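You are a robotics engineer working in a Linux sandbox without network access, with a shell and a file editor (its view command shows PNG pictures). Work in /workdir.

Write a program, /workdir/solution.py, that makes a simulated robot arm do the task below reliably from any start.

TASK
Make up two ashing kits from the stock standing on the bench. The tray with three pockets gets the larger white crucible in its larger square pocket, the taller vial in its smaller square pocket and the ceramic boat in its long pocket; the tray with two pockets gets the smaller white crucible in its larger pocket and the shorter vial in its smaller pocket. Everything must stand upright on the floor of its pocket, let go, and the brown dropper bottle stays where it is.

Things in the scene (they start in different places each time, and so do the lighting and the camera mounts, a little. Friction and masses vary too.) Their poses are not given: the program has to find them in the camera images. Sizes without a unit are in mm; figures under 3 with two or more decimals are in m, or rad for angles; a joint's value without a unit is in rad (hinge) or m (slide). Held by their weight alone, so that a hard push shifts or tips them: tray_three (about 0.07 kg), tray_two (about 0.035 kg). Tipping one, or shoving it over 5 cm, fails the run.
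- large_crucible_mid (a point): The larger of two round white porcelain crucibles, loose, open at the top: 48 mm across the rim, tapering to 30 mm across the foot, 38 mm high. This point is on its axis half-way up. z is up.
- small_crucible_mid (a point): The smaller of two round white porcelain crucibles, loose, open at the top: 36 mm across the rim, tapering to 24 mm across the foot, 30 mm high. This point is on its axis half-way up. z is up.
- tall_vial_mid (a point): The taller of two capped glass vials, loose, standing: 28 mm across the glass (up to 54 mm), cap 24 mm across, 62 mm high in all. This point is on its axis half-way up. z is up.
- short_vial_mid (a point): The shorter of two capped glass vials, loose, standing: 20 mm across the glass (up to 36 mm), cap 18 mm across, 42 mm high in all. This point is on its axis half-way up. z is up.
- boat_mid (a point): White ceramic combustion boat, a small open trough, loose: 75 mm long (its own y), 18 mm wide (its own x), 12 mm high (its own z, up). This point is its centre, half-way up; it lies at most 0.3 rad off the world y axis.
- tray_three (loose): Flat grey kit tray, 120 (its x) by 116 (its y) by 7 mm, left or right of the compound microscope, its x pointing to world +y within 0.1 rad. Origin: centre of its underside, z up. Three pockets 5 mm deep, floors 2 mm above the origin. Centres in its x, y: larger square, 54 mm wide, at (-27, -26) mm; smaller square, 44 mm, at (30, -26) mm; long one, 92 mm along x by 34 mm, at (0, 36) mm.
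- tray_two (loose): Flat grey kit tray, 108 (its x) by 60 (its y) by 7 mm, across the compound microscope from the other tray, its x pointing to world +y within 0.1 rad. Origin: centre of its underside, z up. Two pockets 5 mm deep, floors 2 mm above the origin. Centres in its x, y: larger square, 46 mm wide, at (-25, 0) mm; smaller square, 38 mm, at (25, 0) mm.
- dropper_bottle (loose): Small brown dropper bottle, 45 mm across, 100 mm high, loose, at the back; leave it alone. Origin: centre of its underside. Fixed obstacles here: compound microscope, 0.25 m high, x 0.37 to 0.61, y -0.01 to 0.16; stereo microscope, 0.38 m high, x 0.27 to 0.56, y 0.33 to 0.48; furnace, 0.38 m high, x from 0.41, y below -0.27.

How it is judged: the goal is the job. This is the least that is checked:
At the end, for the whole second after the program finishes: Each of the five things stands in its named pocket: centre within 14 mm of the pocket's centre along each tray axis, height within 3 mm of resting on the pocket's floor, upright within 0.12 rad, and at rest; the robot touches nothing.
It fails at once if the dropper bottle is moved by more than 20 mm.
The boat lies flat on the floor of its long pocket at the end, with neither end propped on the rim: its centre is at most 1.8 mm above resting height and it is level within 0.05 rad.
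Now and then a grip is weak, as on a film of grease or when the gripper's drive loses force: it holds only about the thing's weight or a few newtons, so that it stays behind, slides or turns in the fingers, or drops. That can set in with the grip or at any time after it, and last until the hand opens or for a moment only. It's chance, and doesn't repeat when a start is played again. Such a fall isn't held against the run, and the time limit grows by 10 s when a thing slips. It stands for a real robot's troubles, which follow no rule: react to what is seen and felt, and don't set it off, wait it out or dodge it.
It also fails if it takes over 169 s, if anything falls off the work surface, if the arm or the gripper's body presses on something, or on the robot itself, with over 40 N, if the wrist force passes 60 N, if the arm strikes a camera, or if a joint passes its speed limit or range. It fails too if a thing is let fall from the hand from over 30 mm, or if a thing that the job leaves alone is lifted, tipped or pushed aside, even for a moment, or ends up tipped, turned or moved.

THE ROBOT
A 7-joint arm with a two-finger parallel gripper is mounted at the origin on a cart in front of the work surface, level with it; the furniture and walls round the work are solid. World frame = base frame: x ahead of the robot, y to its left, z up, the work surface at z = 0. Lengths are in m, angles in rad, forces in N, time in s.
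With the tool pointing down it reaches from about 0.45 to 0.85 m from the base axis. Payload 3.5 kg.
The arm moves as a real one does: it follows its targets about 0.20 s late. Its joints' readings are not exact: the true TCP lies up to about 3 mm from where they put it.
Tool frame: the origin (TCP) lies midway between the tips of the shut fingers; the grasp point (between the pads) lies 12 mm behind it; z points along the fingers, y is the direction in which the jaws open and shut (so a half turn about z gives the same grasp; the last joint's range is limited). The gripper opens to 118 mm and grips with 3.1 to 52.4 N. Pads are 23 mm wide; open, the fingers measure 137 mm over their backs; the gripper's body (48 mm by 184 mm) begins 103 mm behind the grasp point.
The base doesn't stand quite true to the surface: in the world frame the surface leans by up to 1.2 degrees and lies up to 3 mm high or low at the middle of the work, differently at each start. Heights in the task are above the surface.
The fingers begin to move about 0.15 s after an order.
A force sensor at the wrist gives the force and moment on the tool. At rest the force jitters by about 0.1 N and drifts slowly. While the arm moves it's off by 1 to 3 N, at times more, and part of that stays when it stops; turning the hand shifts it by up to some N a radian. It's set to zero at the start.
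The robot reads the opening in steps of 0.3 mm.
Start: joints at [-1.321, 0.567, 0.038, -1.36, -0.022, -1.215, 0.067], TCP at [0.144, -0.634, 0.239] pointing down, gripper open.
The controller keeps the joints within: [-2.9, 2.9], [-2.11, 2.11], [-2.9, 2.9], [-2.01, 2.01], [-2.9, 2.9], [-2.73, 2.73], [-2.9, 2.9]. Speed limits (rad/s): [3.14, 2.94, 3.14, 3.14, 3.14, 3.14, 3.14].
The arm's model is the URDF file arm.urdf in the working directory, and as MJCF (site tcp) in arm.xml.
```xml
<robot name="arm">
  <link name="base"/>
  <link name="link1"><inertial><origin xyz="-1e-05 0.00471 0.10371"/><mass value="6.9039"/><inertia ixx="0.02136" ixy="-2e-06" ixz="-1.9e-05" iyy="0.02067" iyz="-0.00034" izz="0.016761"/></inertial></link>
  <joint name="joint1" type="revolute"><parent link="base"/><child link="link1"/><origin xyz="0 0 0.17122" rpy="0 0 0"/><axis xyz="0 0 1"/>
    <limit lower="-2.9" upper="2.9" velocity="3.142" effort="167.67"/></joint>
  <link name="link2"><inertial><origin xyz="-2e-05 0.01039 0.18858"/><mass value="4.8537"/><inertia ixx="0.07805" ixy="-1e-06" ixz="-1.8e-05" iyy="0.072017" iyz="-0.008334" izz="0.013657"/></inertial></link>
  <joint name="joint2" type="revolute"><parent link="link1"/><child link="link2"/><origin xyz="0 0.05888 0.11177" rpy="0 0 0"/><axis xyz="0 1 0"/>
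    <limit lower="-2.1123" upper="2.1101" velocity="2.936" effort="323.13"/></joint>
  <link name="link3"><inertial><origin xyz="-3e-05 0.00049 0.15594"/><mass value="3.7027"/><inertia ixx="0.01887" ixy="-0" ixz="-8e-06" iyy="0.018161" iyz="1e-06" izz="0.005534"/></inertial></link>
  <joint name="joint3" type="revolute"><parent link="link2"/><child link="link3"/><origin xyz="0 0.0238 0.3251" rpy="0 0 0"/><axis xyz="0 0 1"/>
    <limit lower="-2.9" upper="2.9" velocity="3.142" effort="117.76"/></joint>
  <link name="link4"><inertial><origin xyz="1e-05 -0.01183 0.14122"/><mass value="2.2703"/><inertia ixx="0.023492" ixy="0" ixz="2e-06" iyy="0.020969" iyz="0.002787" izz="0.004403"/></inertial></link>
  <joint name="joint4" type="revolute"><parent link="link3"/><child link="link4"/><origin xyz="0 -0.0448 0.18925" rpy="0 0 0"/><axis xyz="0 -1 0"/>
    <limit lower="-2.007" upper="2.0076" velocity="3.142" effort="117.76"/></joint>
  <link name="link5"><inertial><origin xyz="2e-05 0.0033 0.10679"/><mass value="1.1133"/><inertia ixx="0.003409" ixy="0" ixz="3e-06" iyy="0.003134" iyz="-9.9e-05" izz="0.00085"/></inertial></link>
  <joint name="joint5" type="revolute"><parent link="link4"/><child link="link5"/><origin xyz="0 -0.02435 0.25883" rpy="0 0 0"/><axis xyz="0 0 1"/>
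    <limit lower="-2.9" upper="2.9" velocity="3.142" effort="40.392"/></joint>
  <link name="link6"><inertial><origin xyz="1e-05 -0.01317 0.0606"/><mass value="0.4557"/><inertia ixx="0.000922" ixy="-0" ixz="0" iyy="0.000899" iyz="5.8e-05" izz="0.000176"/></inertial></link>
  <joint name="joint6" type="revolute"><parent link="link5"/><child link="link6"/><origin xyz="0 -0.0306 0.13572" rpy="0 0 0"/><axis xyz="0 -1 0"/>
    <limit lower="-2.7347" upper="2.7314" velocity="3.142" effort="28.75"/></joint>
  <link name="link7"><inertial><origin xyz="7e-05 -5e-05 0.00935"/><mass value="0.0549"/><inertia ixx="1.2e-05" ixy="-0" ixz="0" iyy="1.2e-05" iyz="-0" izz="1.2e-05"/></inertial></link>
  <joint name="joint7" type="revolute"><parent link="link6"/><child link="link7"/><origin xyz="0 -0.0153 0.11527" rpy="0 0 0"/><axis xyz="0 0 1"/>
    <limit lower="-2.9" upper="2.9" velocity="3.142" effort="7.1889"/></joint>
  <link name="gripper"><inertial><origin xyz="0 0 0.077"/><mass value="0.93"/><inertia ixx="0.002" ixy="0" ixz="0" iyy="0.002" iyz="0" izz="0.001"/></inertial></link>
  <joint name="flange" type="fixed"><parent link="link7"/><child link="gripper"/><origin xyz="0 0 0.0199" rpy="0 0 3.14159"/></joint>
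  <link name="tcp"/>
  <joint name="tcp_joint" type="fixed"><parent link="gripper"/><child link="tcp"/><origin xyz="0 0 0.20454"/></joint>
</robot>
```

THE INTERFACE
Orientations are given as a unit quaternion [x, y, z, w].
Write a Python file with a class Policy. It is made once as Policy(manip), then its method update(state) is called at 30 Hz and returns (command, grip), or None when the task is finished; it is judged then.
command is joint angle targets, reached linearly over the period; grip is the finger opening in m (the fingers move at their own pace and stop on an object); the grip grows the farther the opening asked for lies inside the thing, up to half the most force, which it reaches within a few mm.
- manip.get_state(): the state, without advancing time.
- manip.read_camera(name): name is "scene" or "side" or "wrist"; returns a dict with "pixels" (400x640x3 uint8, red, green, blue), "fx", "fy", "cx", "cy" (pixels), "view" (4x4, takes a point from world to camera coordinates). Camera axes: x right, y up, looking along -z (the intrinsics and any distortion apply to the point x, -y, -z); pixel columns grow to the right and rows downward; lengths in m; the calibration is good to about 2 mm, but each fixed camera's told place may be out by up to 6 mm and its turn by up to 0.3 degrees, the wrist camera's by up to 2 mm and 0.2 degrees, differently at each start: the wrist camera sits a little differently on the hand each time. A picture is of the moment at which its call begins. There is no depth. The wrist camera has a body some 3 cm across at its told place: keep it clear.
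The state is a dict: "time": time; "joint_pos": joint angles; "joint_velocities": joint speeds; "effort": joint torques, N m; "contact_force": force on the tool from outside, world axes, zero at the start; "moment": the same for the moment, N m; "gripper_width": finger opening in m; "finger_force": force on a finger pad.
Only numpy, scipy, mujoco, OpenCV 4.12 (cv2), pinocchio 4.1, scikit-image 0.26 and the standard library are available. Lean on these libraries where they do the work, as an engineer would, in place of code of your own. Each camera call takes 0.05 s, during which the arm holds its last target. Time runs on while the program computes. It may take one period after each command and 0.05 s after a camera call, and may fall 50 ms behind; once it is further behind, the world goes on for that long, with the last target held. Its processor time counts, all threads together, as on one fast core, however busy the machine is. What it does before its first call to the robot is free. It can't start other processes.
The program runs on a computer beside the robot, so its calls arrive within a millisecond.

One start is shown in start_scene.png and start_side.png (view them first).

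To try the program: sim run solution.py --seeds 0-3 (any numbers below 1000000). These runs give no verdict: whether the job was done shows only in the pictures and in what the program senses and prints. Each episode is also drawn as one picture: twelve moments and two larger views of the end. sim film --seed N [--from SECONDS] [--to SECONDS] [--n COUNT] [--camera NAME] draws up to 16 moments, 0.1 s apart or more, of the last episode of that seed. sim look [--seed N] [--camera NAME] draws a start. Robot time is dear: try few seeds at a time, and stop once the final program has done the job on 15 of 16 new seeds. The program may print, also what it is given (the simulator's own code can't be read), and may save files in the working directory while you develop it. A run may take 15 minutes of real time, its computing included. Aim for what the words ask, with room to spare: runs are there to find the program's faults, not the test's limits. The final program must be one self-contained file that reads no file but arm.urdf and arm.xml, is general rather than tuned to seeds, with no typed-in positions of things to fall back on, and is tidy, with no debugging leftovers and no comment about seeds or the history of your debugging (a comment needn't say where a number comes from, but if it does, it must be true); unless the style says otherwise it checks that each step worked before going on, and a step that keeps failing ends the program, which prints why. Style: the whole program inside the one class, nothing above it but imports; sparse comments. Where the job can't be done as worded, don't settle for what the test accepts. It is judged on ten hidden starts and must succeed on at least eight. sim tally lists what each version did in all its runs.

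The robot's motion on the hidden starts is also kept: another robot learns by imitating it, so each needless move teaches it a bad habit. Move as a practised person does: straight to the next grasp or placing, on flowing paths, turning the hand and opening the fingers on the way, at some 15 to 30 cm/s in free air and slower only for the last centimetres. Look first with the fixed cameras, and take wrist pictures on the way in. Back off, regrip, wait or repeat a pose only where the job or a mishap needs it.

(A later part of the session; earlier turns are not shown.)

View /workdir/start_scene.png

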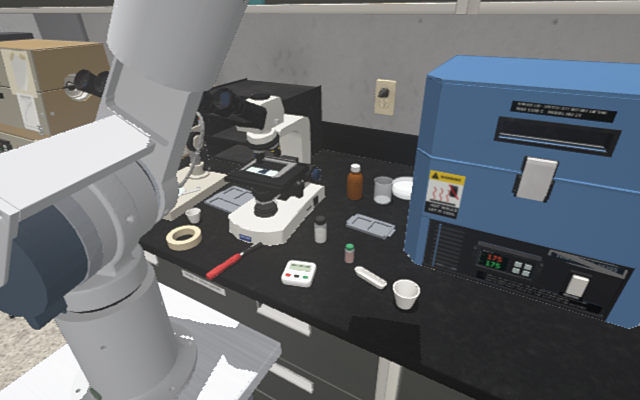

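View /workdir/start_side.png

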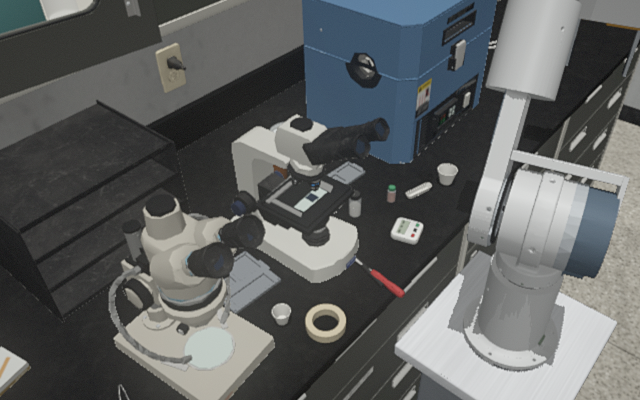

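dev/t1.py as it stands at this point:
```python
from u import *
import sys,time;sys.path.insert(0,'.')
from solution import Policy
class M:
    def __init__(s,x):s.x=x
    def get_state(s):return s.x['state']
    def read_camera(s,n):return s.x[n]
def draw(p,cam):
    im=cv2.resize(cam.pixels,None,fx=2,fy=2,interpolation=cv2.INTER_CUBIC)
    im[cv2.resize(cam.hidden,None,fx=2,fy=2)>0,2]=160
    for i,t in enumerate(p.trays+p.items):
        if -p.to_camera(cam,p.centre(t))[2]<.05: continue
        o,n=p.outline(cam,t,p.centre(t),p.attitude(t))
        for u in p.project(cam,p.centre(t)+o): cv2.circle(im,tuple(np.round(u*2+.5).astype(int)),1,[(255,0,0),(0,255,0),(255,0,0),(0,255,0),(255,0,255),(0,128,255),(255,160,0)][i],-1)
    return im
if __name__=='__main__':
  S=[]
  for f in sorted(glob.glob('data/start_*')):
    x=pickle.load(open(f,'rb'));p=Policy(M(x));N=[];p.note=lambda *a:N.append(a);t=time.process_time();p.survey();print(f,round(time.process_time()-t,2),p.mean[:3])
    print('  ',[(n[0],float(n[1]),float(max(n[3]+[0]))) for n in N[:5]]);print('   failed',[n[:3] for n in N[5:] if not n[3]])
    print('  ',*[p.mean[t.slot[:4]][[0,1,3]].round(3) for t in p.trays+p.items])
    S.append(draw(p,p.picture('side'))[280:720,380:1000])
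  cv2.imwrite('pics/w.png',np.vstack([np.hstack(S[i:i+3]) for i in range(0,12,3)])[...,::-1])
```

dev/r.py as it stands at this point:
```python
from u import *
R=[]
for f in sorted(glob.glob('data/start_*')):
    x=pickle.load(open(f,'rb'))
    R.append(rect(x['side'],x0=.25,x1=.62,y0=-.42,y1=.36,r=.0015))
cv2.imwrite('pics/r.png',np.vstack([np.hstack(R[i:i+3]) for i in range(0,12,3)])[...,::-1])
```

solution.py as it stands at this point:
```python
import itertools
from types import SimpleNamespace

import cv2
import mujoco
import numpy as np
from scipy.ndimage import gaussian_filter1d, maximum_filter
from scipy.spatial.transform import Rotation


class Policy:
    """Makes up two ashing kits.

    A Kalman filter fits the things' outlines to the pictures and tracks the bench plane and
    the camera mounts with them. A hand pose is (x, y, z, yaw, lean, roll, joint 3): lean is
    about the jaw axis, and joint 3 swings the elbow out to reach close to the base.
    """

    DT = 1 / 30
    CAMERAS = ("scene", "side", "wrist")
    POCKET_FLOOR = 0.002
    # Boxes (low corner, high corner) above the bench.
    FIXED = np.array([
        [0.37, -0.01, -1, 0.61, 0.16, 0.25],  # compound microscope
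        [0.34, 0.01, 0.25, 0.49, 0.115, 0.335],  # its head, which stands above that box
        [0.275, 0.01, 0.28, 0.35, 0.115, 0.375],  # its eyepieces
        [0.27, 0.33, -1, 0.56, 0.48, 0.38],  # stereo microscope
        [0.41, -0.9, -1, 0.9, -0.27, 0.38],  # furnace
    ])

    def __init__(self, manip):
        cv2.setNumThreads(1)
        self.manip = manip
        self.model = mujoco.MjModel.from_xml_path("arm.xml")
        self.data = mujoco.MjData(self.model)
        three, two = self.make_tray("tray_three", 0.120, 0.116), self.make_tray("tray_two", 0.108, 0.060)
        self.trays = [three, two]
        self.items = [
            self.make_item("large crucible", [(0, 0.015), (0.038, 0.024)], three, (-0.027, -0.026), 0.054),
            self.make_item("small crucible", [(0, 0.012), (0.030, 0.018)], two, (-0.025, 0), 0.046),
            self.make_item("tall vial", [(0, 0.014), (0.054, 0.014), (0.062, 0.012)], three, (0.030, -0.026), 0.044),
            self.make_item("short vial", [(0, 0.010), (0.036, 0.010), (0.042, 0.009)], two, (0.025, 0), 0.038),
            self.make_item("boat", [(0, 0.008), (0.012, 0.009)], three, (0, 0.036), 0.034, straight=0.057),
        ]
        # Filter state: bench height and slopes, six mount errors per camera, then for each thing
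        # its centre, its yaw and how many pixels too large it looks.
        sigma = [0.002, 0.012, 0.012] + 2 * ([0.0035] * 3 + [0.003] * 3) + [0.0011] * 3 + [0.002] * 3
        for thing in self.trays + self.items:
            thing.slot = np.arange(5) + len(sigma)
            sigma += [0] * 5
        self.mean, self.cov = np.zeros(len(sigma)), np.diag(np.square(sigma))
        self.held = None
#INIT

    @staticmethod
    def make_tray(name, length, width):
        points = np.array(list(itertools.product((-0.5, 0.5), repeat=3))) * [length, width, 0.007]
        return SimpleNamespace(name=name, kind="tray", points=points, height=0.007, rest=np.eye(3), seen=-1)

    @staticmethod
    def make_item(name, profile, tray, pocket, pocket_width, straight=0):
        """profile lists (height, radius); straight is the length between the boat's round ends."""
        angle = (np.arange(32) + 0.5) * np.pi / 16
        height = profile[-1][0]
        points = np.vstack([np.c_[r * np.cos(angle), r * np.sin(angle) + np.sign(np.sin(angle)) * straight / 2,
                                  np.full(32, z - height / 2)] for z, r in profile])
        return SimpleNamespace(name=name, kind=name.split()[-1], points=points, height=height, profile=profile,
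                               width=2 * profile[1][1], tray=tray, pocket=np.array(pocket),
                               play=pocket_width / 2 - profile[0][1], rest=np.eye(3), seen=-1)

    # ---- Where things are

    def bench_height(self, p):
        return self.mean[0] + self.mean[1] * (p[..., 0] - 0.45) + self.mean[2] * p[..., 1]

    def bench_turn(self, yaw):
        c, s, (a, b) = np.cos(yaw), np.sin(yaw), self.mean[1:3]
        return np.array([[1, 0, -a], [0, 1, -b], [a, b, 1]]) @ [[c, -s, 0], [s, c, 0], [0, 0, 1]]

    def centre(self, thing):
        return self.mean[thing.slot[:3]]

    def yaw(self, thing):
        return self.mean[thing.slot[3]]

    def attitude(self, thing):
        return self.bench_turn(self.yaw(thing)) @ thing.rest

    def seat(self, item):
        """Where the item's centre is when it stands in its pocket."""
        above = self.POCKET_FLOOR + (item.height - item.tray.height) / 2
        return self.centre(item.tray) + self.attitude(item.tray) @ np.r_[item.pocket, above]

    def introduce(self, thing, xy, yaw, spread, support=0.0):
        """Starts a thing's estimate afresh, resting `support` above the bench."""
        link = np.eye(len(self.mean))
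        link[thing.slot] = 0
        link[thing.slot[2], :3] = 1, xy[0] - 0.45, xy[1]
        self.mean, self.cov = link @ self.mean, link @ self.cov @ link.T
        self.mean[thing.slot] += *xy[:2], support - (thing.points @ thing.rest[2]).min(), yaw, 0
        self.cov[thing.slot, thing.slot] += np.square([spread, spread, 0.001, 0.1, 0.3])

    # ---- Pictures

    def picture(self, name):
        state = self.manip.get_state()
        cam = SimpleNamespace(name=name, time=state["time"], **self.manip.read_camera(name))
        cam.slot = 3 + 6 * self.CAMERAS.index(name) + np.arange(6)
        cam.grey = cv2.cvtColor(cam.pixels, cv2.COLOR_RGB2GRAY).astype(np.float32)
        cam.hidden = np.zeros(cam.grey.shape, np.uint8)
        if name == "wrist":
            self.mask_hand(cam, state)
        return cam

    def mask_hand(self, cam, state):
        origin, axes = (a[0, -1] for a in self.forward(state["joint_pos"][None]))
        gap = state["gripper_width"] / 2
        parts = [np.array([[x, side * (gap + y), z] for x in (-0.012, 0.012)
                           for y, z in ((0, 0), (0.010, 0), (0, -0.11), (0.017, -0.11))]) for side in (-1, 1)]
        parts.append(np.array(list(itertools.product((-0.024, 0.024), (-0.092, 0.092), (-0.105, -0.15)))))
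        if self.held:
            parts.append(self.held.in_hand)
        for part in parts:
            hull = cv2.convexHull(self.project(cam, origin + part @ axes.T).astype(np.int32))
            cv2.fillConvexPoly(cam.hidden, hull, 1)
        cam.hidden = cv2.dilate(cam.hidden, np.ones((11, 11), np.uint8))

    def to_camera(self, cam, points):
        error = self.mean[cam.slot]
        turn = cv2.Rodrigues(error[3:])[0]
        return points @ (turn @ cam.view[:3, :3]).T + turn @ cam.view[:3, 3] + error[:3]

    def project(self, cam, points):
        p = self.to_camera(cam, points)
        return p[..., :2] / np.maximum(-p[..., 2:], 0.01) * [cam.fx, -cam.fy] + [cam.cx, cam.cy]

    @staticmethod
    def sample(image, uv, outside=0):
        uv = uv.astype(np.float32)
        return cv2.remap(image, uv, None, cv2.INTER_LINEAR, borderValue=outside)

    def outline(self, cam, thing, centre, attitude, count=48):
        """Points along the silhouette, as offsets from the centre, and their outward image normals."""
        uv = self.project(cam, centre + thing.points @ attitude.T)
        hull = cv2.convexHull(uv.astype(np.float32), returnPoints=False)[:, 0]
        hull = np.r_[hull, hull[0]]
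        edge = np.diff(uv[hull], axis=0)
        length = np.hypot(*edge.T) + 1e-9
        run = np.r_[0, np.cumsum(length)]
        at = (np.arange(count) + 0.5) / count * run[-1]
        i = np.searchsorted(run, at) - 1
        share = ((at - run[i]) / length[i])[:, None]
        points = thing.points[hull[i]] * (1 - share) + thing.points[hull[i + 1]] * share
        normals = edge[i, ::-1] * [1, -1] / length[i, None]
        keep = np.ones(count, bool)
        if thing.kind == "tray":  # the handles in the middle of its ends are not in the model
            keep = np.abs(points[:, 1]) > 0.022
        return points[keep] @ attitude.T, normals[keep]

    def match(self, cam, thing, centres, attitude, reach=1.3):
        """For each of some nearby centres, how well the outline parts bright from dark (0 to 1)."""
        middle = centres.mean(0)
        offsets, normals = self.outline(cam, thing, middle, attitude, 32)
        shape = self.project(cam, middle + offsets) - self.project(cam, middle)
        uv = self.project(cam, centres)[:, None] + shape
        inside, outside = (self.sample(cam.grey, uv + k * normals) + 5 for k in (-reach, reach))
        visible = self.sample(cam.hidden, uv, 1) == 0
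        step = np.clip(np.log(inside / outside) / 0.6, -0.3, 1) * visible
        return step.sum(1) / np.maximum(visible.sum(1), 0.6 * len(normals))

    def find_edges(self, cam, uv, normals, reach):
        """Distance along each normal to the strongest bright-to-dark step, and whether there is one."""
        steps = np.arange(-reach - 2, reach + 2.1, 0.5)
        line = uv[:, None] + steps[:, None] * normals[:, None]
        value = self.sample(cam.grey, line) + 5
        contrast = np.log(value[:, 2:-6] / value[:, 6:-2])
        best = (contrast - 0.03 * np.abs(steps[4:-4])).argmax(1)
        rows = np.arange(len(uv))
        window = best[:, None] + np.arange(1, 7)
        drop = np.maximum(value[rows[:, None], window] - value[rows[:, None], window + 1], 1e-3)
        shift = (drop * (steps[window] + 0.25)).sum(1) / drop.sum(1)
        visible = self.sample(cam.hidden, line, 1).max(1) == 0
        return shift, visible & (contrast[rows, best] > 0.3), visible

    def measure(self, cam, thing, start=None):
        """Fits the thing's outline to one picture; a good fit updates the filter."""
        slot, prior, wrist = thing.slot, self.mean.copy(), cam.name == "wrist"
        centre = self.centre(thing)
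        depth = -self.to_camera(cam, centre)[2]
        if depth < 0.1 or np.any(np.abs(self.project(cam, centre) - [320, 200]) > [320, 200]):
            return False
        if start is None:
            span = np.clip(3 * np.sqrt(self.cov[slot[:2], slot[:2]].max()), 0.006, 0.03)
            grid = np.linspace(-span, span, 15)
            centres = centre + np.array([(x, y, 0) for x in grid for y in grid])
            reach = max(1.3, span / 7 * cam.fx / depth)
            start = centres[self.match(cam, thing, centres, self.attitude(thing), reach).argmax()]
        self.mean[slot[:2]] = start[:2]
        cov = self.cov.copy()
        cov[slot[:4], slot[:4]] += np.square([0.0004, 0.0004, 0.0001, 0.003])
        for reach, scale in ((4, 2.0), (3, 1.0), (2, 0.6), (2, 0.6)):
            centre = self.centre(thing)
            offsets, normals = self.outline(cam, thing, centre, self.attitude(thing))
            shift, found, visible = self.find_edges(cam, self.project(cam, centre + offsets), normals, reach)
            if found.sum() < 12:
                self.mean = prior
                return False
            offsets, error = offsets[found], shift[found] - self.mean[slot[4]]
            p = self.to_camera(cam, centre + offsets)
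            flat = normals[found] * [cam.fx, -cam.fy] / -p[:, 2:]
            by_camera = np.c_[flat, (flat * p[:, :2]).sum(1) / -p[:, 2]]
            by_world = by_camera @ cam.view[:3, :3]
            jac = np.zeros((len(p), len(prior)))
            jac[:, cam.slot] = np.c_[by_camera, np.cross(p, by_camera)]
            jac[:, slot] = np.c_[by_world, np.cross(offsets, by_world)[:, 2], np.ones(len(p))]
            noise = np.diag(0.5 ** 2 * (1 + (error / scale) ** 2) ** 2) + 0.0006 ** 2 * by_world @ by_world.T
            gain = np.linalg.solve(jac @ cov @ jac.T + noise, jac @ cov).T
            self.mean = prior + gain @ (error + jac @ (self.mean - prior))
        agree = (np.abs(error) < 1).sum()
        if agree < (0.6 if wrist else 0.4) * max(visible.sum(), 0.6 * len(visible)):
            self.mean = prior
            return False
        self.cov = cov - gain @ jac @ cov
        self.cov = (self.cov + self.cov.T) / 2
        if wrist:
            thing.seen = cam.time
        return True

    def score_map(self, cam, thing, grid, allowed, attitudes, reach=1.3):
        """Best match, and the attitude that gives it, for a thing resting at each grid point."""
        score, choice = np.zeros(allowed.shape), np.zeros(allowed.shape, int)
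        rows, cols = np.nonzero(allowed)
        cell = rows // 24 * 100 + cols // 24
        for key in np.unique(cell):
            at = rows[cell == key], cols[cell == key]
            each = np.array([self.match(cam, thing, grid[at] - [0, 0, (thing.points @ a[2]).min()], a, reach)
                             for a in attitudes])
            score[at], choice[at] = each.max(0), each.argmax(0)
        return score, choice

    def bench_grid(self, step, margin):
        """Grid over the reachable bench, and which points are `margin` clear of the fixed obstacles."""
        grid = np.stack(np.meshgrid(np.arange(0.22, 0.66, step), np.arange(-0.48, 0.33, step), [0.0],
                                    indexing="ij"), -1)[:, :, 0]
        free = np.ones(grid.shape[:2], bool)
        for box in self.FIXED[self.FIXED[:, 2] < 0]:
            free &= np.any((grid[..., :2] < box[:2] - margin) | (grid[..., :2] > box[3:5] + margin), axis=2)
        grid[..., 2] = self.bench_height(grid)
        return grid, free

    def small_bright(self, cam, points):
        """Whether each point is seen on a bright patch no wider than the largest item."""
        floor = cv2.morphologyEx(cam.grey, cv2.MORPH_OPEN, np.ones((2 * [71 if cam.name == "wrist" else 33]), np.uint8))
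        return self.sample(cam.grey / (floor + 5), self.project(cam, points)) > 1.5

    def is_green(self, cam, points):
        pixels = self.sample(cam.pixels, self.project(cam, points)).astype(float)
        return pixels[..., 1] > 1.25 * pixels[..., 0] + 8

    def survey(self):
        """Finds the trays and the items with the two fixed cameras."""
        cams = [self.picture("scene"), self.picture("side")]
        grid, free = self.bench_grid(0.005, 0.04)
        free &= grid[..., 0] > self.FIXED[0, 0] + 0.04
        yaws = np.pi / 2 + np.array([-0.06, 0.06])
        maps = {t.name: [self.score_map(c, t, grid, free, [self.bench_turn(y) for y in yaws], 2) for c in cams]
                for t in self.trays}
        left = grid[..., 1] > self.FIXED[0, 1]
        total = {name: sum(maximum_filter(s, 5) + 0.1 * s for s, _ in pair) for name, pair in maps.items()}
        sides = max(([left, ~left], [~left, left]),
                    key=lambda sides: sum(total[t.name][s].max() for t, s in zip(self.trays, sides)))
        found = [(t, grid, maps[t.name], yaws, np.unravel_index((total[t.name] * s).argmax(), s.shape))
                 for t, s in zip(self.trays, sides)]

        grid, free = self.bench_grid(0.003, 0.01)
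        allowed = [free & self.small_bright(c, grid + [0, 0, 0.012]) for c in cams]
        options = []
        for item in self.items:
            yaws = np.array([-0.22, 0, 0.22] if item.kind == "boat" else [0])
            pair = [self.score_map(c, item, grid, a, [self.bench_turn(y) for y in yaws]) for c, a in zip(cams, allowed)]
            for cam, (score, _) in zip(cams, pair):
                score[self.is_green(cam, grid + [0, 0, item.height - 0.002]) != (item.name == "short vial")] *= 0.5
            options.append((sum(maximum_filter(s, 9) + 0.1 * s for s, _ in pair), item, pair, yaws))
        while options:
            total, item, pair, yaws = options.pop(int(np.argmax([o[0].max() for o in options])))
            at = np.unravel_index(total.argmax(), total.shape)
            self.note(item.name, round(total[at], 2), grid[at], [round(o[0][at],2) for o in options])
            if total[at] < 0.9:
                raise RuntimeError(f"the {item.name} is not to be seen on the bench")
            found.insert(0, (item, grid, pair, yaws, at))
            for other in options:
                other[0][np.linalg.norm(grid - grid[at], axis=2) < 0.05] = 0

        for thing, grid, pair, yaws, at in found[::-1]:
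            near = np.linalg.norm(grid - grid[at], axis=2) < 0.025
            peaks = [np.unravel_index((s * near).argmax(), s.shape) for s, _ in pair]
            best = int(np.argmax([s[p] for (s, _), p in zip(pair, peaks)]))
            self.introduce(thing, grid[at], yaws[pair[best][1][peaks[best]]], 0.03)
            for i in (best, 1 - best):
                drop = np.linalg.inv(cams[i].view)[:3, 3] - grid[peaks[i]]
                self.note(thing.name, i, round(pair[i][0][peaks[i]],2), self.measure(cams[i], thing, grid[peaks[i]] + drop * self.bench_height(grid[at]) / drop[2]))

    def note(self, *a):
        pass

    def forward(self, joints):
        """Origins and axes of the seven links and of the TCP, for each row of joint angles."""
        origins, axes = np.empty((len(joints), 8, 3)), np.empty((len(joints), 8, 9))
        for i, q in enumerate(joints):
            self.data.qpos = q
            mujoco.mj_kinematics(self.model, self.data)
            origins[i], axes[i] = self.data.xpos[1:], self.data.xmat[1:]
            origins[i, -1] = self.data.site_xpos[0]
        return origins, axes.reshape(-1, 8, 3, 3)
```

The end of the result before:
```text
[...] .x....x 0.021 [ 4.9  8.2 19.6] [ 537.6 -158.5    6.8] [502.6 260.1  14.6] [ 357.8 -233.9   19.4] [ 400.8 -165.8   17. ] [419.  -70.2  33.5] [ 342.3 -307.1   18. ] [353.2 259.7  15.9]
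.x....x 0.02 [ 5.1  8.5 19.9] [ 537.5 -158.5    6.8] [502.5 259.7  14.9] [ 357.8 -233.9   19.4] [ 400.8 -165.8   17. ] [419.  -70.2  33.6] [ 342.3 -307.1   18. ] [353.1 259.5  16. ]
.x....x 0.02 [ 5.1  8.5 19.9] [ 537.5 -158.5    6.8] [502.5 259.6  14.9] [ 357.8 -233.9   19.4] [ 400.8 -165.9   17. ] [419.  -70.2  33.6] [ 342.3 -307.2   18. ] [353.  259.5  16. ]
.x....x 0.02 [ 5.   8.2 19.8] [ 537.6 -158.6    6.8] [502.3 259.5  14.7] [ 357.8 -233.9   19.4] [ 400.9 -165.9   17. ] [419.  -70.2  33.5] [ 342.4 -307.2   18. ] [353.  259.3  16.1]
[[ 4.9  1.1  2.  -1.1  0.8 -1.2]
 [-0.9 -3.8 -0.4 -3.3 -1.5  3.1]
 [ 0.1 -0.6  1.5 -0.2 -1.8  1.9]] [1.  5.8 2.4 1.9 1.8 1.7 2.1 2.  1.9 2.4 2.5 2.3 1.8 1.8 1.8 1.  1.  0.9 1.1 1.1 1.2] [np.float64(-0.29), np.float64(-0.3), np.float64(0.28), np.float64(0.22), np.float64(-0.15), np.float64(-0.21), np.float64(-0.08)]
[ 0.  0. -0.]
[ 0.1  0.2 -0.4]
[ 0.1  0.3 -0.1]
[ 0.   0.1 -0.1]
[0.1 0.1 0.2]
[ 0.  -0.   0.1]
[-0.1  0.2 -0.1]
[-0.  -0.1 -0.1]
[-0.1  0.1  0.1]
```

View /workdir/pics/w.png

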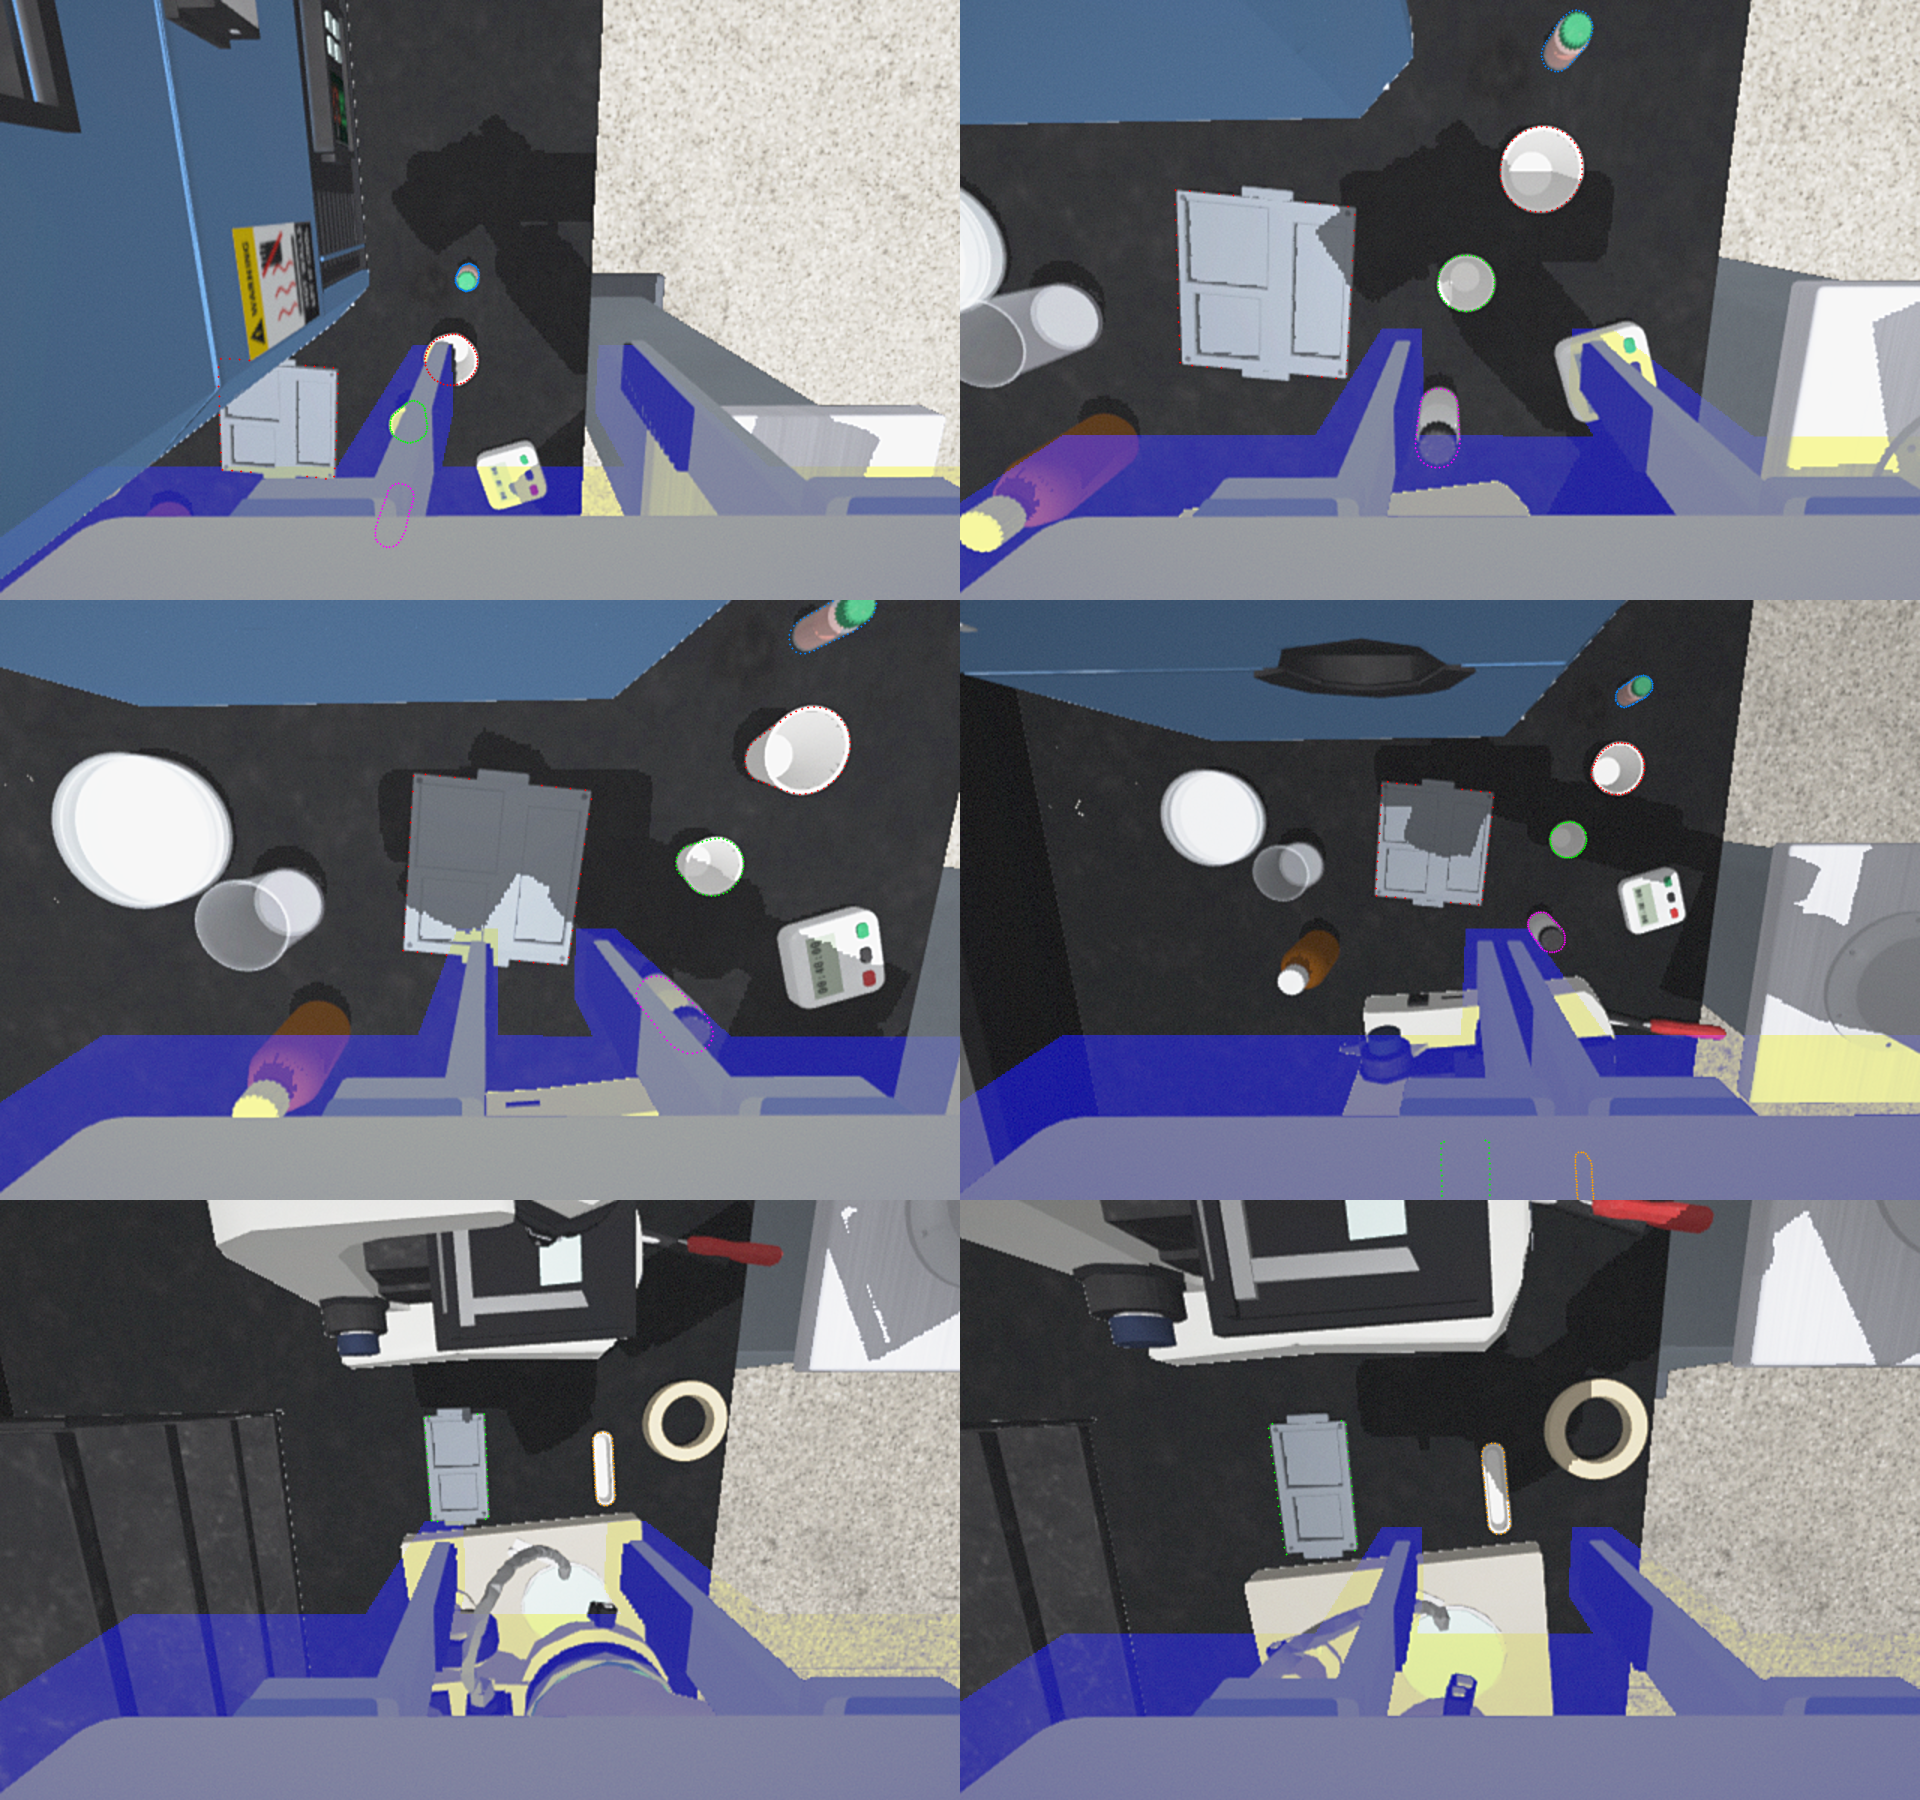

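```bash
cd /workdir; python3 - <<'E'
s=open('solution.py').read()
s=s.replace('''#INIT
''','''        # Spheres (x, y, z, radius) that stand for the gripper, the wrist hub and the forearm.
        self.hand = np.array([(x, y, z, 0) for x in (-0.024, 0.024) for y in np.linspace(-0.092, 0.092, 7)
                              for z in (-0.115, -0.195)]
                             + [(0, 0, z, 0.024) for z in (-0.22, -0.26, -0.30)] + [(0.069, -0.020, -0.184, 0.02)])
        self.hub = np.array([(0.028 * np.cos(a), y, 0.028 * np.sin(a), 0.007)
                             for a in np.arange(6) * np.pi / 3 for y in (-0.028, 0.033, 0.093)])
        self.forearm = np.array([(0, 0, 0.09, 0.03), (0, 0, 0.04, 0.045), (0, 0, 0, 0.045), (0, 0, -0.05, 0.045),
                                 (0, 0, -0.11, 0.05)])
        self.job = self.run()

    def update(self, state):
        self.state = state
        try:
            next(self.job)
        except StopIteration:
            return None
        except RuntimeError as trouble:
            print(f"Stopped: {trouble}")
            return None
        return self.joints, self.opening
''')
s=s.replace("sigma = [0.002, 0.012","sigma = [0.003, 0.012").replace("(-0.105, -0.15)","(-0.113, -0.15)").replace("for x in (-0.012, 0.012)\n","for x in (-0.01, 0.01)\n")
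s=s.replace('''            self.make_item("large crucible", [(0, 0.015), (0.038, 0.024)], three, (-0.027, -0.026), 0.054),
            self.make_item("small crucible", [(0, 0.012), (0.030, 0.018)], two, (-0.025, 0), 0.046),
            self.make_item("tall vial", [(0, 0.014), (0.054, 0.014), (0.062, 0.012)], three, (0.030, -0.026), 0.044),
            self.make_item("short vial", [(0, 0.010), (0.036, 0.010), (0.042, 0.009)], two, (0.025, 0), 0.038),
            self.make_item("boat", [(0, 0.008), (0.012, 0.009)], three, (0, 0.036), 0.034, straight=0.057),
''','''            self.make_item("large crucible", [(0, 15), (38, 24)], (38, 21), three, (-27, -26, 54)),
            self.make_item("small crucible", [(0, 12), (30, 18)], (30, 14), two, (-25, 0, 46)),
            self.make_item("tall vial", [(0, 14), (54, 14), (62, 12)], (42, 26), three, (30, -26, 44)),
            self.make_item("short vial", [(0, 10), (36, 10), (42, 9)], (27, 12), two, (25, 0, 38)),
            self.make_item("boat", [(0, 8), (12, 9)], (9, 4), three, (0, 36, 34), straight=57),
''')
a=s.index("    def make_item");b=s.index("    # ---- Where things are")
s=s[:a]+'''    def make_item(name, profile, grip, tray, pocket, straight=0):
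        """All in mm: profile (height, radius), grip (height of the pinch, of the fingertips),
        pocket (x, y, width), and the straight length between the boat's round ends."""
        profile, grip, pocket = (np.array(a) / 1000 for a in (profile, grip, pocket))
        angle, height = (np.arange(32) + 0.5) * np.pi / 16, profile[-1, 0]
        points = np.vstack([np.c_[r * np.cos(angle), r * np.sin(angle) + np.sign(np.sin(angle)) * straight / 2000,
                                  np.full(32, z - height / 2)] for z, r in profile])
        return SimpleNamespace(name=name, kind=name.split()[-1], points=points, height=height, profile=profile,
                               width=2 * profile[1, 1], pinch=grip[0], tips=grip[1], tray=tray, pocket=pocket[:2],
                               play=pocket[2] / 2 - profile[0, 1], rest=np.eye(3), seen=-1)

'''+s[b:]
s=s.replace('''        cell = rows // 24 * 100 + cols // 24
        for key in np.unique(cell):
''','''        cell = rows // 32 * 100 + cols // 32
        for key in np.flatnonzero(np.bincount(cell) > 5):
''')
s=s.replace('''    def forward(self''','''    # ---- Kinematics and clearance

    def forward(self''')
s+='''
    def hand_axes(self, poses):
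        upright = Rotation.from_euler("ZYX", poses[..., 3:6].reshape(-1, 3) + [0, 0, np.pi]).as_matrix()
        return (self.bench_turn(0) @ upright).reshape(*poses.shape[:-1], 3, 3)

    def inverse(self, poses, guess=None, rounds=9):
        """Joint angles for each pose, whether it is reached, and the link frames."""
        if guess is None:
            bearing, swing = np.arctan2(poses[:, 1], poses[:, 0]), poses[:, 6]
            guess = np.outer(swing, [-0.7, -0.15, 1, 0, -0.8, 0, 0.6]) + [0, 0.6, 0, -1.8, 0, -0.8, 0]
            guess[:, 0] += bearing
            guess[:, 6] += bearing - poses[:, 3]
        q, wanted = guess.copy(), self.hand_axes(poses)
        origins, axes = np.empty((len(q), 8, 3)), np.empty((len(q), 8, 3, 3))
        left = np.arange(len(q))
        for _ in range(rounds):
            origins[left], axes[left] = self.forward(q[left])
            turn = Rotation.from_matrix(wanted[left] @ axes[left, -1].transpose(0, 2, 1)).as_rotvec()
            # The seventh equation swings the elbow further out as joint 4 nears its limit.
            bend = (-q[left, 3] - 1.975) / 0.008
            error = np.c_[poses[left, :3] - origins[left, -1], turn,
                          0.02 * (poses[left, 6] - q[left, 2] - 0.3 * np.logaddexp(0, bend))]
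            far = np.abs(error).max(1) > 5e-5
            left, error, bend = left[far], error[far], bend[far]
            if not len(left):
                break
            hinge = np.einsum("njab,jb->nja", axes[left, :7], self.model.jnt_axis)
            jac = np.zeros((len(left), 7, 7))
            jac[:, :3] = np.cross(hinge, origins[left, -1:] - origins[left, :7]).transpose(0, 2, 1)
            jac[:, 3:6] = hinge.transpose(0, 2, 1)
            jac[:, 6, 2], jac[:, 6, 3] = 0.02, -0.02 * 0.3 / 0.008 * expit(bend)
            step = np.linalg.solve(jac, error[..., None])[..., 0]
            q[left] += step / np.maximum(1, np.abs(step).max(1, keepdims=True) / 0.5)
            q[left, 3] = np.maximum(q[left, 3], -2.0)
        reached = np.all(np.abs(q) < [2.8, 2.0, 1.35, 1.998, 2.8, 2.6, 2.85], axis=1) & (q[:, 5] < -0.2)
        reached[left] = False
        return q, reached, (origins, axes)

    def gaps(self, origins, axes, spheres, boxes):
        """Least distance from the spheres, in each of the frames, to upright boxes with rounded sides."""
        p = origins[:, None] + spheres[:, :3] @ axes.transpose(0, 2, 1)
        z = p[..., 2] - self.bench_height(p)
        x, y = p[..., 0] + self.mean[1] * z, p[..., 1] + self.mean[2] * z
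        least = np.full(z.shape, 1.0)
        for x0, y0, z0, x1, y1, z1, radius in boxes:
            dx, dy, dz = np.maximum(x0 - x, x - x1), np.maximum(y0 - y, y - y1), np.maximum(z0 - z, z - z1)
            side = np.sqrt(np.maximum(dx, 0) ** 2 + np.maximum(dy, 0) ** 2) + np.minimum(np.maximum(dx, dy), 0) - radius
            least = np.minimum(least, np.sqrt(np.maximum(side, 0) ** 2 + np.maximum(dz, 0) ** 2)
                               + np.minimum(np.maximum(side, dz), 0))
        return (least - spheres[:, 3]).min(1)

    def hand_clearance(self, poses, opening, others):
        """Clearance of the hand and its load. Gaps to loose items count double: they are known better."""
        tips = [(x, side * (opening / 2 + 0.005), z, 0.005 - z / 12)
                for x in (-0.006, 0.006) for side in (-1, 1) for z in (-0.004, -0.03, -0.06)]
        if self.held:
            tips += [(*p, 0.001) for p in self.held.in_hand[::4]]
        loose = []
        for item in others:
            centre, radius = self.centre(item), item.width / 2
            extent = np.abs(item.points @ self.attitude(item).T).max(0)
            core = np.maximum(extent[:2] - radius, 0)
            top = centre[2] - self.bench_height(centre) + extent[2]
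            loose.append([*centre[:2] - core, -1, *centre[:2] + core, top, radius])
        frames = poses[:, :3], self.hand_axes(poses)
        return np.minimum(self.gaps(*frames, np.r_[self.hand, tips], self.FIXED),
                          2 * self.gaps(*frames, np.array(tips), loose))

    def arm_clearance(self, poses):
        """Joint angles for the poses and the clearance of the wrist and forearm; -1 out of reach."""
        q, reached, (origins, axes) = self.inverse(poses)
        gap = np.minimum(self.gaps(origins[:, 5], axes[:, 5], self.hub, self.FIXED),
                         self.gaps(origins[:, 4], axes[:, 4], self.forearm, self.FIXED))
        return q, np.where(reached, gap, -1)

    # ---- Choosing grips

    def grasp_pose(self, item, style):
        """The hand's pose round a standing item, for styles (yaw, lean, roll, joint 3)."""
        lean = style[..., 1:2]
        pose = np.concatenate([np.zeros_like(style[..., :3]), style], -1)
        depth = (item.pinch - item.tips - 0.009 * np.abs(np.sin(lean))) / np.cos(lean)
        pinch = self.centre(item) + self.attitude(item)[:, 2] * (item.pinch - item.height / 2)
        pose[..., :3] = pinch + depth * self.hand_axes(pose)[..., 2]
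        return pose

    def place_pose(self, item, style):
        pose = self.grasp_pose(item, style)
        pose[..., :3] += self.seat(item) - self.centre(item)
        return pose

    @staticmethod
    def half_turns(angle):
        """The angle less the nearest whole number of half turns."""
        return (angle + np.pi / 2) % np.pi - np.pi / 2

    def skew(self, item, yaw):
        """How far the jaws are from square to the boat, which swings into line as they shut."""
        return self.half_turns(yaw - self.yaw(item) - np.pi / 2) * (item.kind == "boat")

    def style_costs(self, item, where, styles):
        others = [other for other in self.items if other is not item]
        poses = where(item, styles.reshape(-1, 4))
        per_hand = styles.shape[-2]
        gap = np.repeat(self.hand_clearance(poses[::per_hand], item.width + 0.016, others), per_hand)
        roomy = gap > 0
        q, arm_gap = self.arm_clearance(poses[roomy])
        gap[roomy] = np.minimum(gap[roomy], arm_gap)
        cost = (np.maximum(0.028 - gap, 0) / 0.008) ** 2 + 1e3 * (gap < 0.002)
        cost[roomy] += 2 * np.abs(q[:, 2] - poses[roomy, 6])
        return cost.reshape(styles.shape[:-1])

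    def choose_styles(self, item):
        """Hand styles for the grasp and the placing, with the same lean so that the item stays upright."""
        def spread(centre, step, count):
            return centre + step * np.arange(-count, count + 1)

        leans, swings = spread(-0.085, 0.085, 3), 2 * [np.array([-0.95, -0.6, -0.1, 0.4])]
        yaws = 2 * [spread(0, np.pi / 8, 6)]
        if item.kind == "boat":
            square = np.pi / 2 + self.half_turns(self.yaw(item))
            yaws = [np.r_[spread(square, 0.2, 2), spread(square - np.pi, 0.2, 2)], self.yaw(item.tray) - [0, np.pi]]
        for fine in (False, True):
            styles = [np.stack(np.meshgrid(leans, y, [0], s, indexing="ij"), -1)[:, :, 0][..., [1, 0, 2, 3]]
                      for y, s in zip(yaws, swings)]
            costs = [self.style_costs(item, where, s).reshape(len(leans), -1)
                     for where, s in zip((self.grasp_pose, self.place_pose), styles)]
            grasp, place = (s.reshape(len(leans), -1, 4) for s in styles)
            effort = [1.0, 0, 0, 0.6]
            costs[0] += np.abs(grasp - self.pose[3:]) @ effort + (grasp[..., 1] / 0.25) ** 2
            costs[0] += (self.skew(item, grasp[..., 0]) / 0.18) ** 2
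            total = costs[0][:, :, None] + costs[1][:, None] + np.abs(grasp[:, :, None] - place[:, None]) @ effort
            i, j, k = np.unravel_index(total.argmin(), total.shape)
            best = grasp[i, j], place[i, k]
            leans, swings = spread(leans[i], 0.028, 2), [spread(b[3], 0.17, 1) for b in best]
            yaws = [spread(best[0][0], 0.09, 2), spread(best[1][0], 0.09, 0 if item.kind == "boat" else 2)]
        self.note("style", item.name, *best, total.min())
        if total.min() > 1e3:
            raise RuntimeError(f"there is no room for the hand to move the {item.name}")
        return best

    # ---- Paths

    @staticmethod
    def arch(start, goal, leave, arrive, height, bulge, corners):
        """Poses that rise straight by `leave`, arch over at `height` and come down straight by `arrive`."""
        u = np.linspace(0, 1, 13)[:, None]
        legs = []
        for end, straight, share in zip((start, goal), (leave, arrive), corners):
            foot = height - (height - end[2] - straight) * min(1, 2.5 * share)
            bend = (1 - u) ** 2 * [0, foot] + 2 * u * (1 - u) * [0, height] + u ** 2 * [share, height]
            legs.append(np.r_[np.linspace([0, end[2]], bend[0], 4, endpoint=False), bend,
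                              np.linspace(bend[-1], [0.5, height], 5)[1:]])
        along, z = np.r_[legs[0], legs[1][-2::-1] * [-1, 1] + [1, 0]].T
        path = start + np.outer(along, goal - start)
        path[:, 3:6] = start[3:6] + np.outer((along + along ** 2 * (3 - 2 * along)) / 2, (goal - start)[3:6])
        path[:, 0] += bulge * np.sin(np.pi * along)
        path[:, 2] = z
        return path

    def route(self, goal, leave, arrive, opening, others):
        """The shortest, roundest arch to the goal that is about as clear as its ends allow."""
        ends = np.array([self.pose, goal])
        room = np.minimum(self.hand_clearance(ends, opening, others), self.arm_clearance(ends)[1])

        def shortfall(shape, bound):
            path = self.arch(*ends, leave, arrive, *shape)
            away = np.linalg.norm(path[:, None, :2] - ends[:, :2], axis=2)
            need = np.minimum(0.022, (room - 0.003 + 0.1 * away).min(1))
            short = (need - self.hand_clearance(path, opening, others)).max()
            return short if short > bound else max(short, (need - self.arm_clearance(path)[1]).max())

        low = max(self.pose[2] + leave * 1.5, goal[2] + arrive + 0.03)
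        over = (self.pose[1] - self.FIXED[0, 1]) * (goal[1] - self.FIXED[0, 1]) < 0
        heights = np.arange(max(low, 0.28) if over else low, 0.46, 0.025)
        span = np.linalg.norm(goal[:2] - self.pose[:2])
        options = sorted(itertools.product(heights, (0, 0.03, -0.03, 0.06, -0.06, 0.1)),
                         key=lambda o: 2 * o[0] + abs(o[1]) * 0.3 / (span + 0.05))
        for slack in (0, 0.006):
            for height, bulge in options:
                if any(shortfall((height, bulge, corners := c), slack) <= slack for c in ([0.5, 0.5], [0.1, 0.1])):
                    break
            else:
                continue
            for end in (0, 1):
                for share in (0.5, 0.3, 0.18):
                    rounder = [max(c, share) if i == end else c for i, c in enumerate(corners)]
                    if rounder == corners or shortfall((height, bulge, rounder), slack) <= slack:
                        corners = rounder
                        break
            self.note("route", round(height, 3), bulge, corners, slack, room)
            return self.arch(*ends, leave, arrive, height, bulge, corners)
        raise RuntimeError("there is no clear path for the hand")

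    def schedule(self, path, creep=0.0):
        """The path sampled once a period: brisk in free air, slow at the end, and slowest for `creep`."""
        q = self.inverse(path)[0]
        run = np.r_[0, np.cumsum(np.linalg.norm(np.diff(path, axis=0) * [1, 1, 1, 0.1, 0.1, 0.1, 0.05], axis=1) + 1e-9)]
        s = np.r_[np.arange(0, run[-1], 0.001), run[-1]]
        rate = np.abs(np.gradient(interp1d(run, q, axis=0)(s), s, axis=0)).max(1)
        speed = np.minimum(0.3, 1.7 / (maximum_filter(rate, 15) + 1e-6))
        speed = np.minimum(speed, np.sqrt(1.6 * s) + 0.02)
        left = np.maximum(s[-1] - s - creep, 0)
        speed = np.minimum(speed, np.minimum(np.sqrt(1.2 * left), 5 * left) + (0.012 if creep else 0.025))
        times = np.r_[0, np.cumsum(np.diff(s) * 2 / (speed[1:] + speed[:-1]))]
        ticks = np.arange(-3, times[-1] / self.DT + 4) * self.DT
        return gaussian_filter1d(interp1d(run, path, axis=0)(np.interp(ticks, times, s)), 1.5, axis=0, mode="nearest")

    # ---- Moving

    def aim(self, pose):
        joints = self.inverse(pose[None], self.joints[None], 5)[0][0]
        self.pose, self.joints = pose, self.joints + np.clip(joints - self.joints, -0.2, 0.2)

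    def actual_pose(self):
        q = self.state["joint_pos"]
        origins, axes = self.forward(q[None])
        angles = Rotation.from_matrix(self.bench_turn(0).T @ axes[0, -1] * [1, -1, -1]).as_euler("ZYX")
        return np.r_[origins[0, -1], angles, q[2]]

    def follow(self, plan, target=None, watch=(), opening=None, halt=None):
        """Plays a schedule, taking wrist pictures of the watched things and bending toward target()."""
        goal = target() if target else None
        offset, wanted, eased = np.zeros((3, 7))
        duration, start_z = (len(plan) - 1) * self.DT, plan[0, 2]
        looks = [t for t in np.arange(0.6, duration - 0.35, max(0.4, duration / 8)) if watch]
        at = interp1d(np.arange(len(plan)) * self.DT, plan, axis=0, bounds_error=False, fill_value=(plan[0], plan[-1]))
        yield
        t, clock = 0.0, self.state["time"] - self.DT
        while t < duration or np.abs(wanted - offset)[:3].max() > 0.0003:
            if looks and t >= looks[0]:
                looks.pop(0)
                self.look(watch)
                wanted = target() - goal if target else wanted
            now = self.manip.get_state()["time"]
            step, clock = min(now - clock, self.DT + 0.05), now
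            t += step
            eased += (wanted - eased) * step * 9
            offset += (eased - offset) * step * 9
            if opening and self.tcp()[2] > start_z + self.leave - 0.01:
                self.opening = opening
            # The target stands still during a picture, so it leads a little just before one.
            self.aim(at(t + (0.025 if looks and t >= looks[0] else 0)) + offset)
            yield
            if halt and halt():
                return False
        return True

    def tcp(self):
        return self.forward(self.state["joint_pos"][None])[0][0, -1]

    def look(self, things):
        cam = self.picture("wrist")
        self.note("look", [(t.name, self.measure(cam, t)) for t in things])

    def settle(self, within):
        for _ in range(15):
            if np.linalg.norm(self.tcp() - self.pose[:3]) < within:
                break
            yield

    # ---- The job

    def order(self):
        """The order of the items that makes the empty hand travel least."""
        def travel(a, b):
            return np.linalg.norm(a[:2] - b[:2]) + 0.5 * ((a[1] > self.FIXED[0, 1]) != (b[1] > self.FIXED[0, 1]))

        seats, spots = [self.seat(i) for i in self.items] + [self.pose], [self.centre(i) for i in self.items]
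        legs = [[travel(a, b) for b in spots] for a in seats]
        best = min(itertools.permutations(range(5)), key=lambda o: sum(legs[a][b] for a, b in zip((5,) + o, o)))
        return [self.items[i] for i in best]

    def pick(self, item, style):
        others = [other for other in self.items if other is not item]
        skew = self.skew(item, style[0])
        opening = item.width / np.cos(skew) + 0.023 * abs(np.tan(skew)) + 0.016
        arrive = item.height - item.tips + 0.012
        goal = self.grasp_pose(item, style)
        plan = self.schedule(self.route(goal, self.leave, arrive, opening, others))
        yield from self.follow(plan, lambda: self.grasp_pose(item, style), self.trays + self.items, opening)
        yield from self.settle(0.002)
        self.opening = item.width - self.SQUEEZE
        for _ in range(40):
            yield
            if self.state["finger_force"] > 4 and self.state["gripper_width"] < item.width + 0.002:
                break
        axes = self.hand_axes(self.pose)
        item.offset = (self.centre(item) - self.tcp()) @ axes * [1, 0, 1]
        item.in_hand = item.offset + item.points @ self.bench_turn(style[0] + np.pi / 2).T @ axes
        self.held = item
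        self.note("gripped", item.name, item.offset, self.state["gripper_width"], self.state["finger_force"])

    def put(self, item, style):
        def target():
            pose = np.r_[0, 0, 0, style]
            if item.kind == "boat":
                pose[3] += self.half_turns(self.yaw(item.tray) - pose[3])
            pose[:3] = self.seat(item) - self.hand_axes(pose) @ item.offset
            return pose

        others = [other for other in self.items if other is not item]
        path = self.route(target(), 0.03, 0.02, item.width, others)
        plan = self.schedule(np.r_[path, [path[-1] - [0, 0, 0.005, 0, 0, 0, 0]]], 0.006)
        calm = []

        def touched():
            push = self.state["contact_force"][2]
            calm.append(push)
            near = np.linalg.norm(self.tcp() - target()[:3]) < 0.02
            return near and push - np.median(calm[-10:]) > 3

        done = yield from self.follow(plan, target, [t for t in self.trays + others], None, touched)
        self.note("placed", item.name, done, self.tcp() - target()[:3], self.state["gripper_width"], self.state["finger_force"])
        self.aim(np.r_[self.pose[:2], self.tcp()[2], self.pose[3:]])
        self.opening = item.width + 0.014
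        self.held = None
        self.introduce(item, self.seat(item), self.pose[3] + np.pi / 2, 0.003, self.POCKET_FLOOR)
        self.leave = item.height - item.tips + 0.012
        for _ in range(4):
            yield

    def run(self):
        self.joints, self.opening, self.leave = self.state["joint_pos"].copy(), self.state["gripper_width"], 0
        self.survey()
        self.pose = self.actual_pose()
        for item in self.order():
            grasp, place = self.choose_styles(item)
            yield from self.pick(item, grasp)
            yield from self.put(item, place)
        path = np.linspace(self.pose, self.pose + [0, 0, self.leave + 0.05, 0, 0, 0, 0], 5)
        yield from self.follow(self.schedule(path))
        yield from self.settle(0.01)
        self.look(self.items)
'''
s=s.replace("from scipy.ndimage","from scipy.interpolate import interp1d\nfrom scipy.ndimage").replace("import Rotation\n","import Rotation\nfrom scipy.special import expit\n")
s=s.replace("    POCKET_FLOOR = 0.002\n","    POCKET_FLOOR = 0.002\n    SQUEEZE = 0.005\n")
s=s.replace("(low corner, high corner) above","(low corner, high corner, rounding) above")
for a in ("0.16, 0.25]","0.115, 0.335]","0.115, 0.375]","0.48, 0.38]","-0.27, 0.38]"): s=s.replace(a,a[:-1]+", 0]")
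open('solution.py','w').write(s)
E
cat > dev/t3.py <<'E'
from t1 import *
np.set_printoptions(precision=3)
class Fake:
    def __init__(s,x): s.x=x;s.st=dict(x['state'])
    def get_state(s):return s.st
    def read_camera(s,n):return s.x[n]
def go(f):
    m=Fake(pickle.load(open(f,'rb')));p=Policy(m);out=[f];t0=[time.process_time()]
    def note(*a):
        if a[0] in('style','route'): out.append(f"  {m.st['time']:5.1f} cpu{time.process_time()-t0[0]:.2f} "+' '.join(map(str,a)));t0[0]=time.process_time()
    p.note=note;p.look=lambda *a:None;V=[];worst=1
    while True:
        t0[0]=time.process_time()
        r=p.update(m.st)
        if r is None:break
        V.append(np.abs(r[0]-m.st['joint_pos'])*30)
        w=r[1]+(.005 if r[1]<m.st['gripper_width']+1e-6 and any(abs(r[1]+.005-i.width)<1e-6 for i in p.items) else 0)
        m.st=dict(m.st,time=m.st['time']+1/30,joint_pos=r[0].copy(),gripper_width=w,finger_force=10*(w>r[1]))
    out.append(f"  total {m.st['time']:.1f} vmax {np.max(V,0)}");return '\n'.join(out)
if __name__=='__main__':
    from multiprocessing import Pool
    for o in Pool(4).map(go,sorted(glob.glob('data/start_*'))):print(o)
E
OMP_NUM_THREADS=1 python3 dev/t3.py
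```

```text
Stopped: there is no room for the hand to move the small crucible
multiprocessing.pool.RemoteTraceback: 
"""
Traceback (most recent call last):
  File "/workdir/dev/t3.py", line 19, in go
    out.append(f"  total {m.st['time']:.1f} vmax {np.max(V,0)}");return '\n'.join(out)
                                                  ~~~~~~^^^^^
ValueError: zero-size array to reduction operation maximum which has no identity
"""

The above exception was the direct cause of the following exception:

Traceback (most recent call last):
  File "/workdir/dev/t3.py", line 22, in <module>
    for o in Pool(4).map(go,sorted(glob.glob('data/start_*'))):print(o)
             ~~~~~~~~~~~^^^^^^^^^^^^^^^^^^^^^^^^^^^^^^^^^^^^^^
ValueError: zero-size array to reduction operation maximum which has no identity
```

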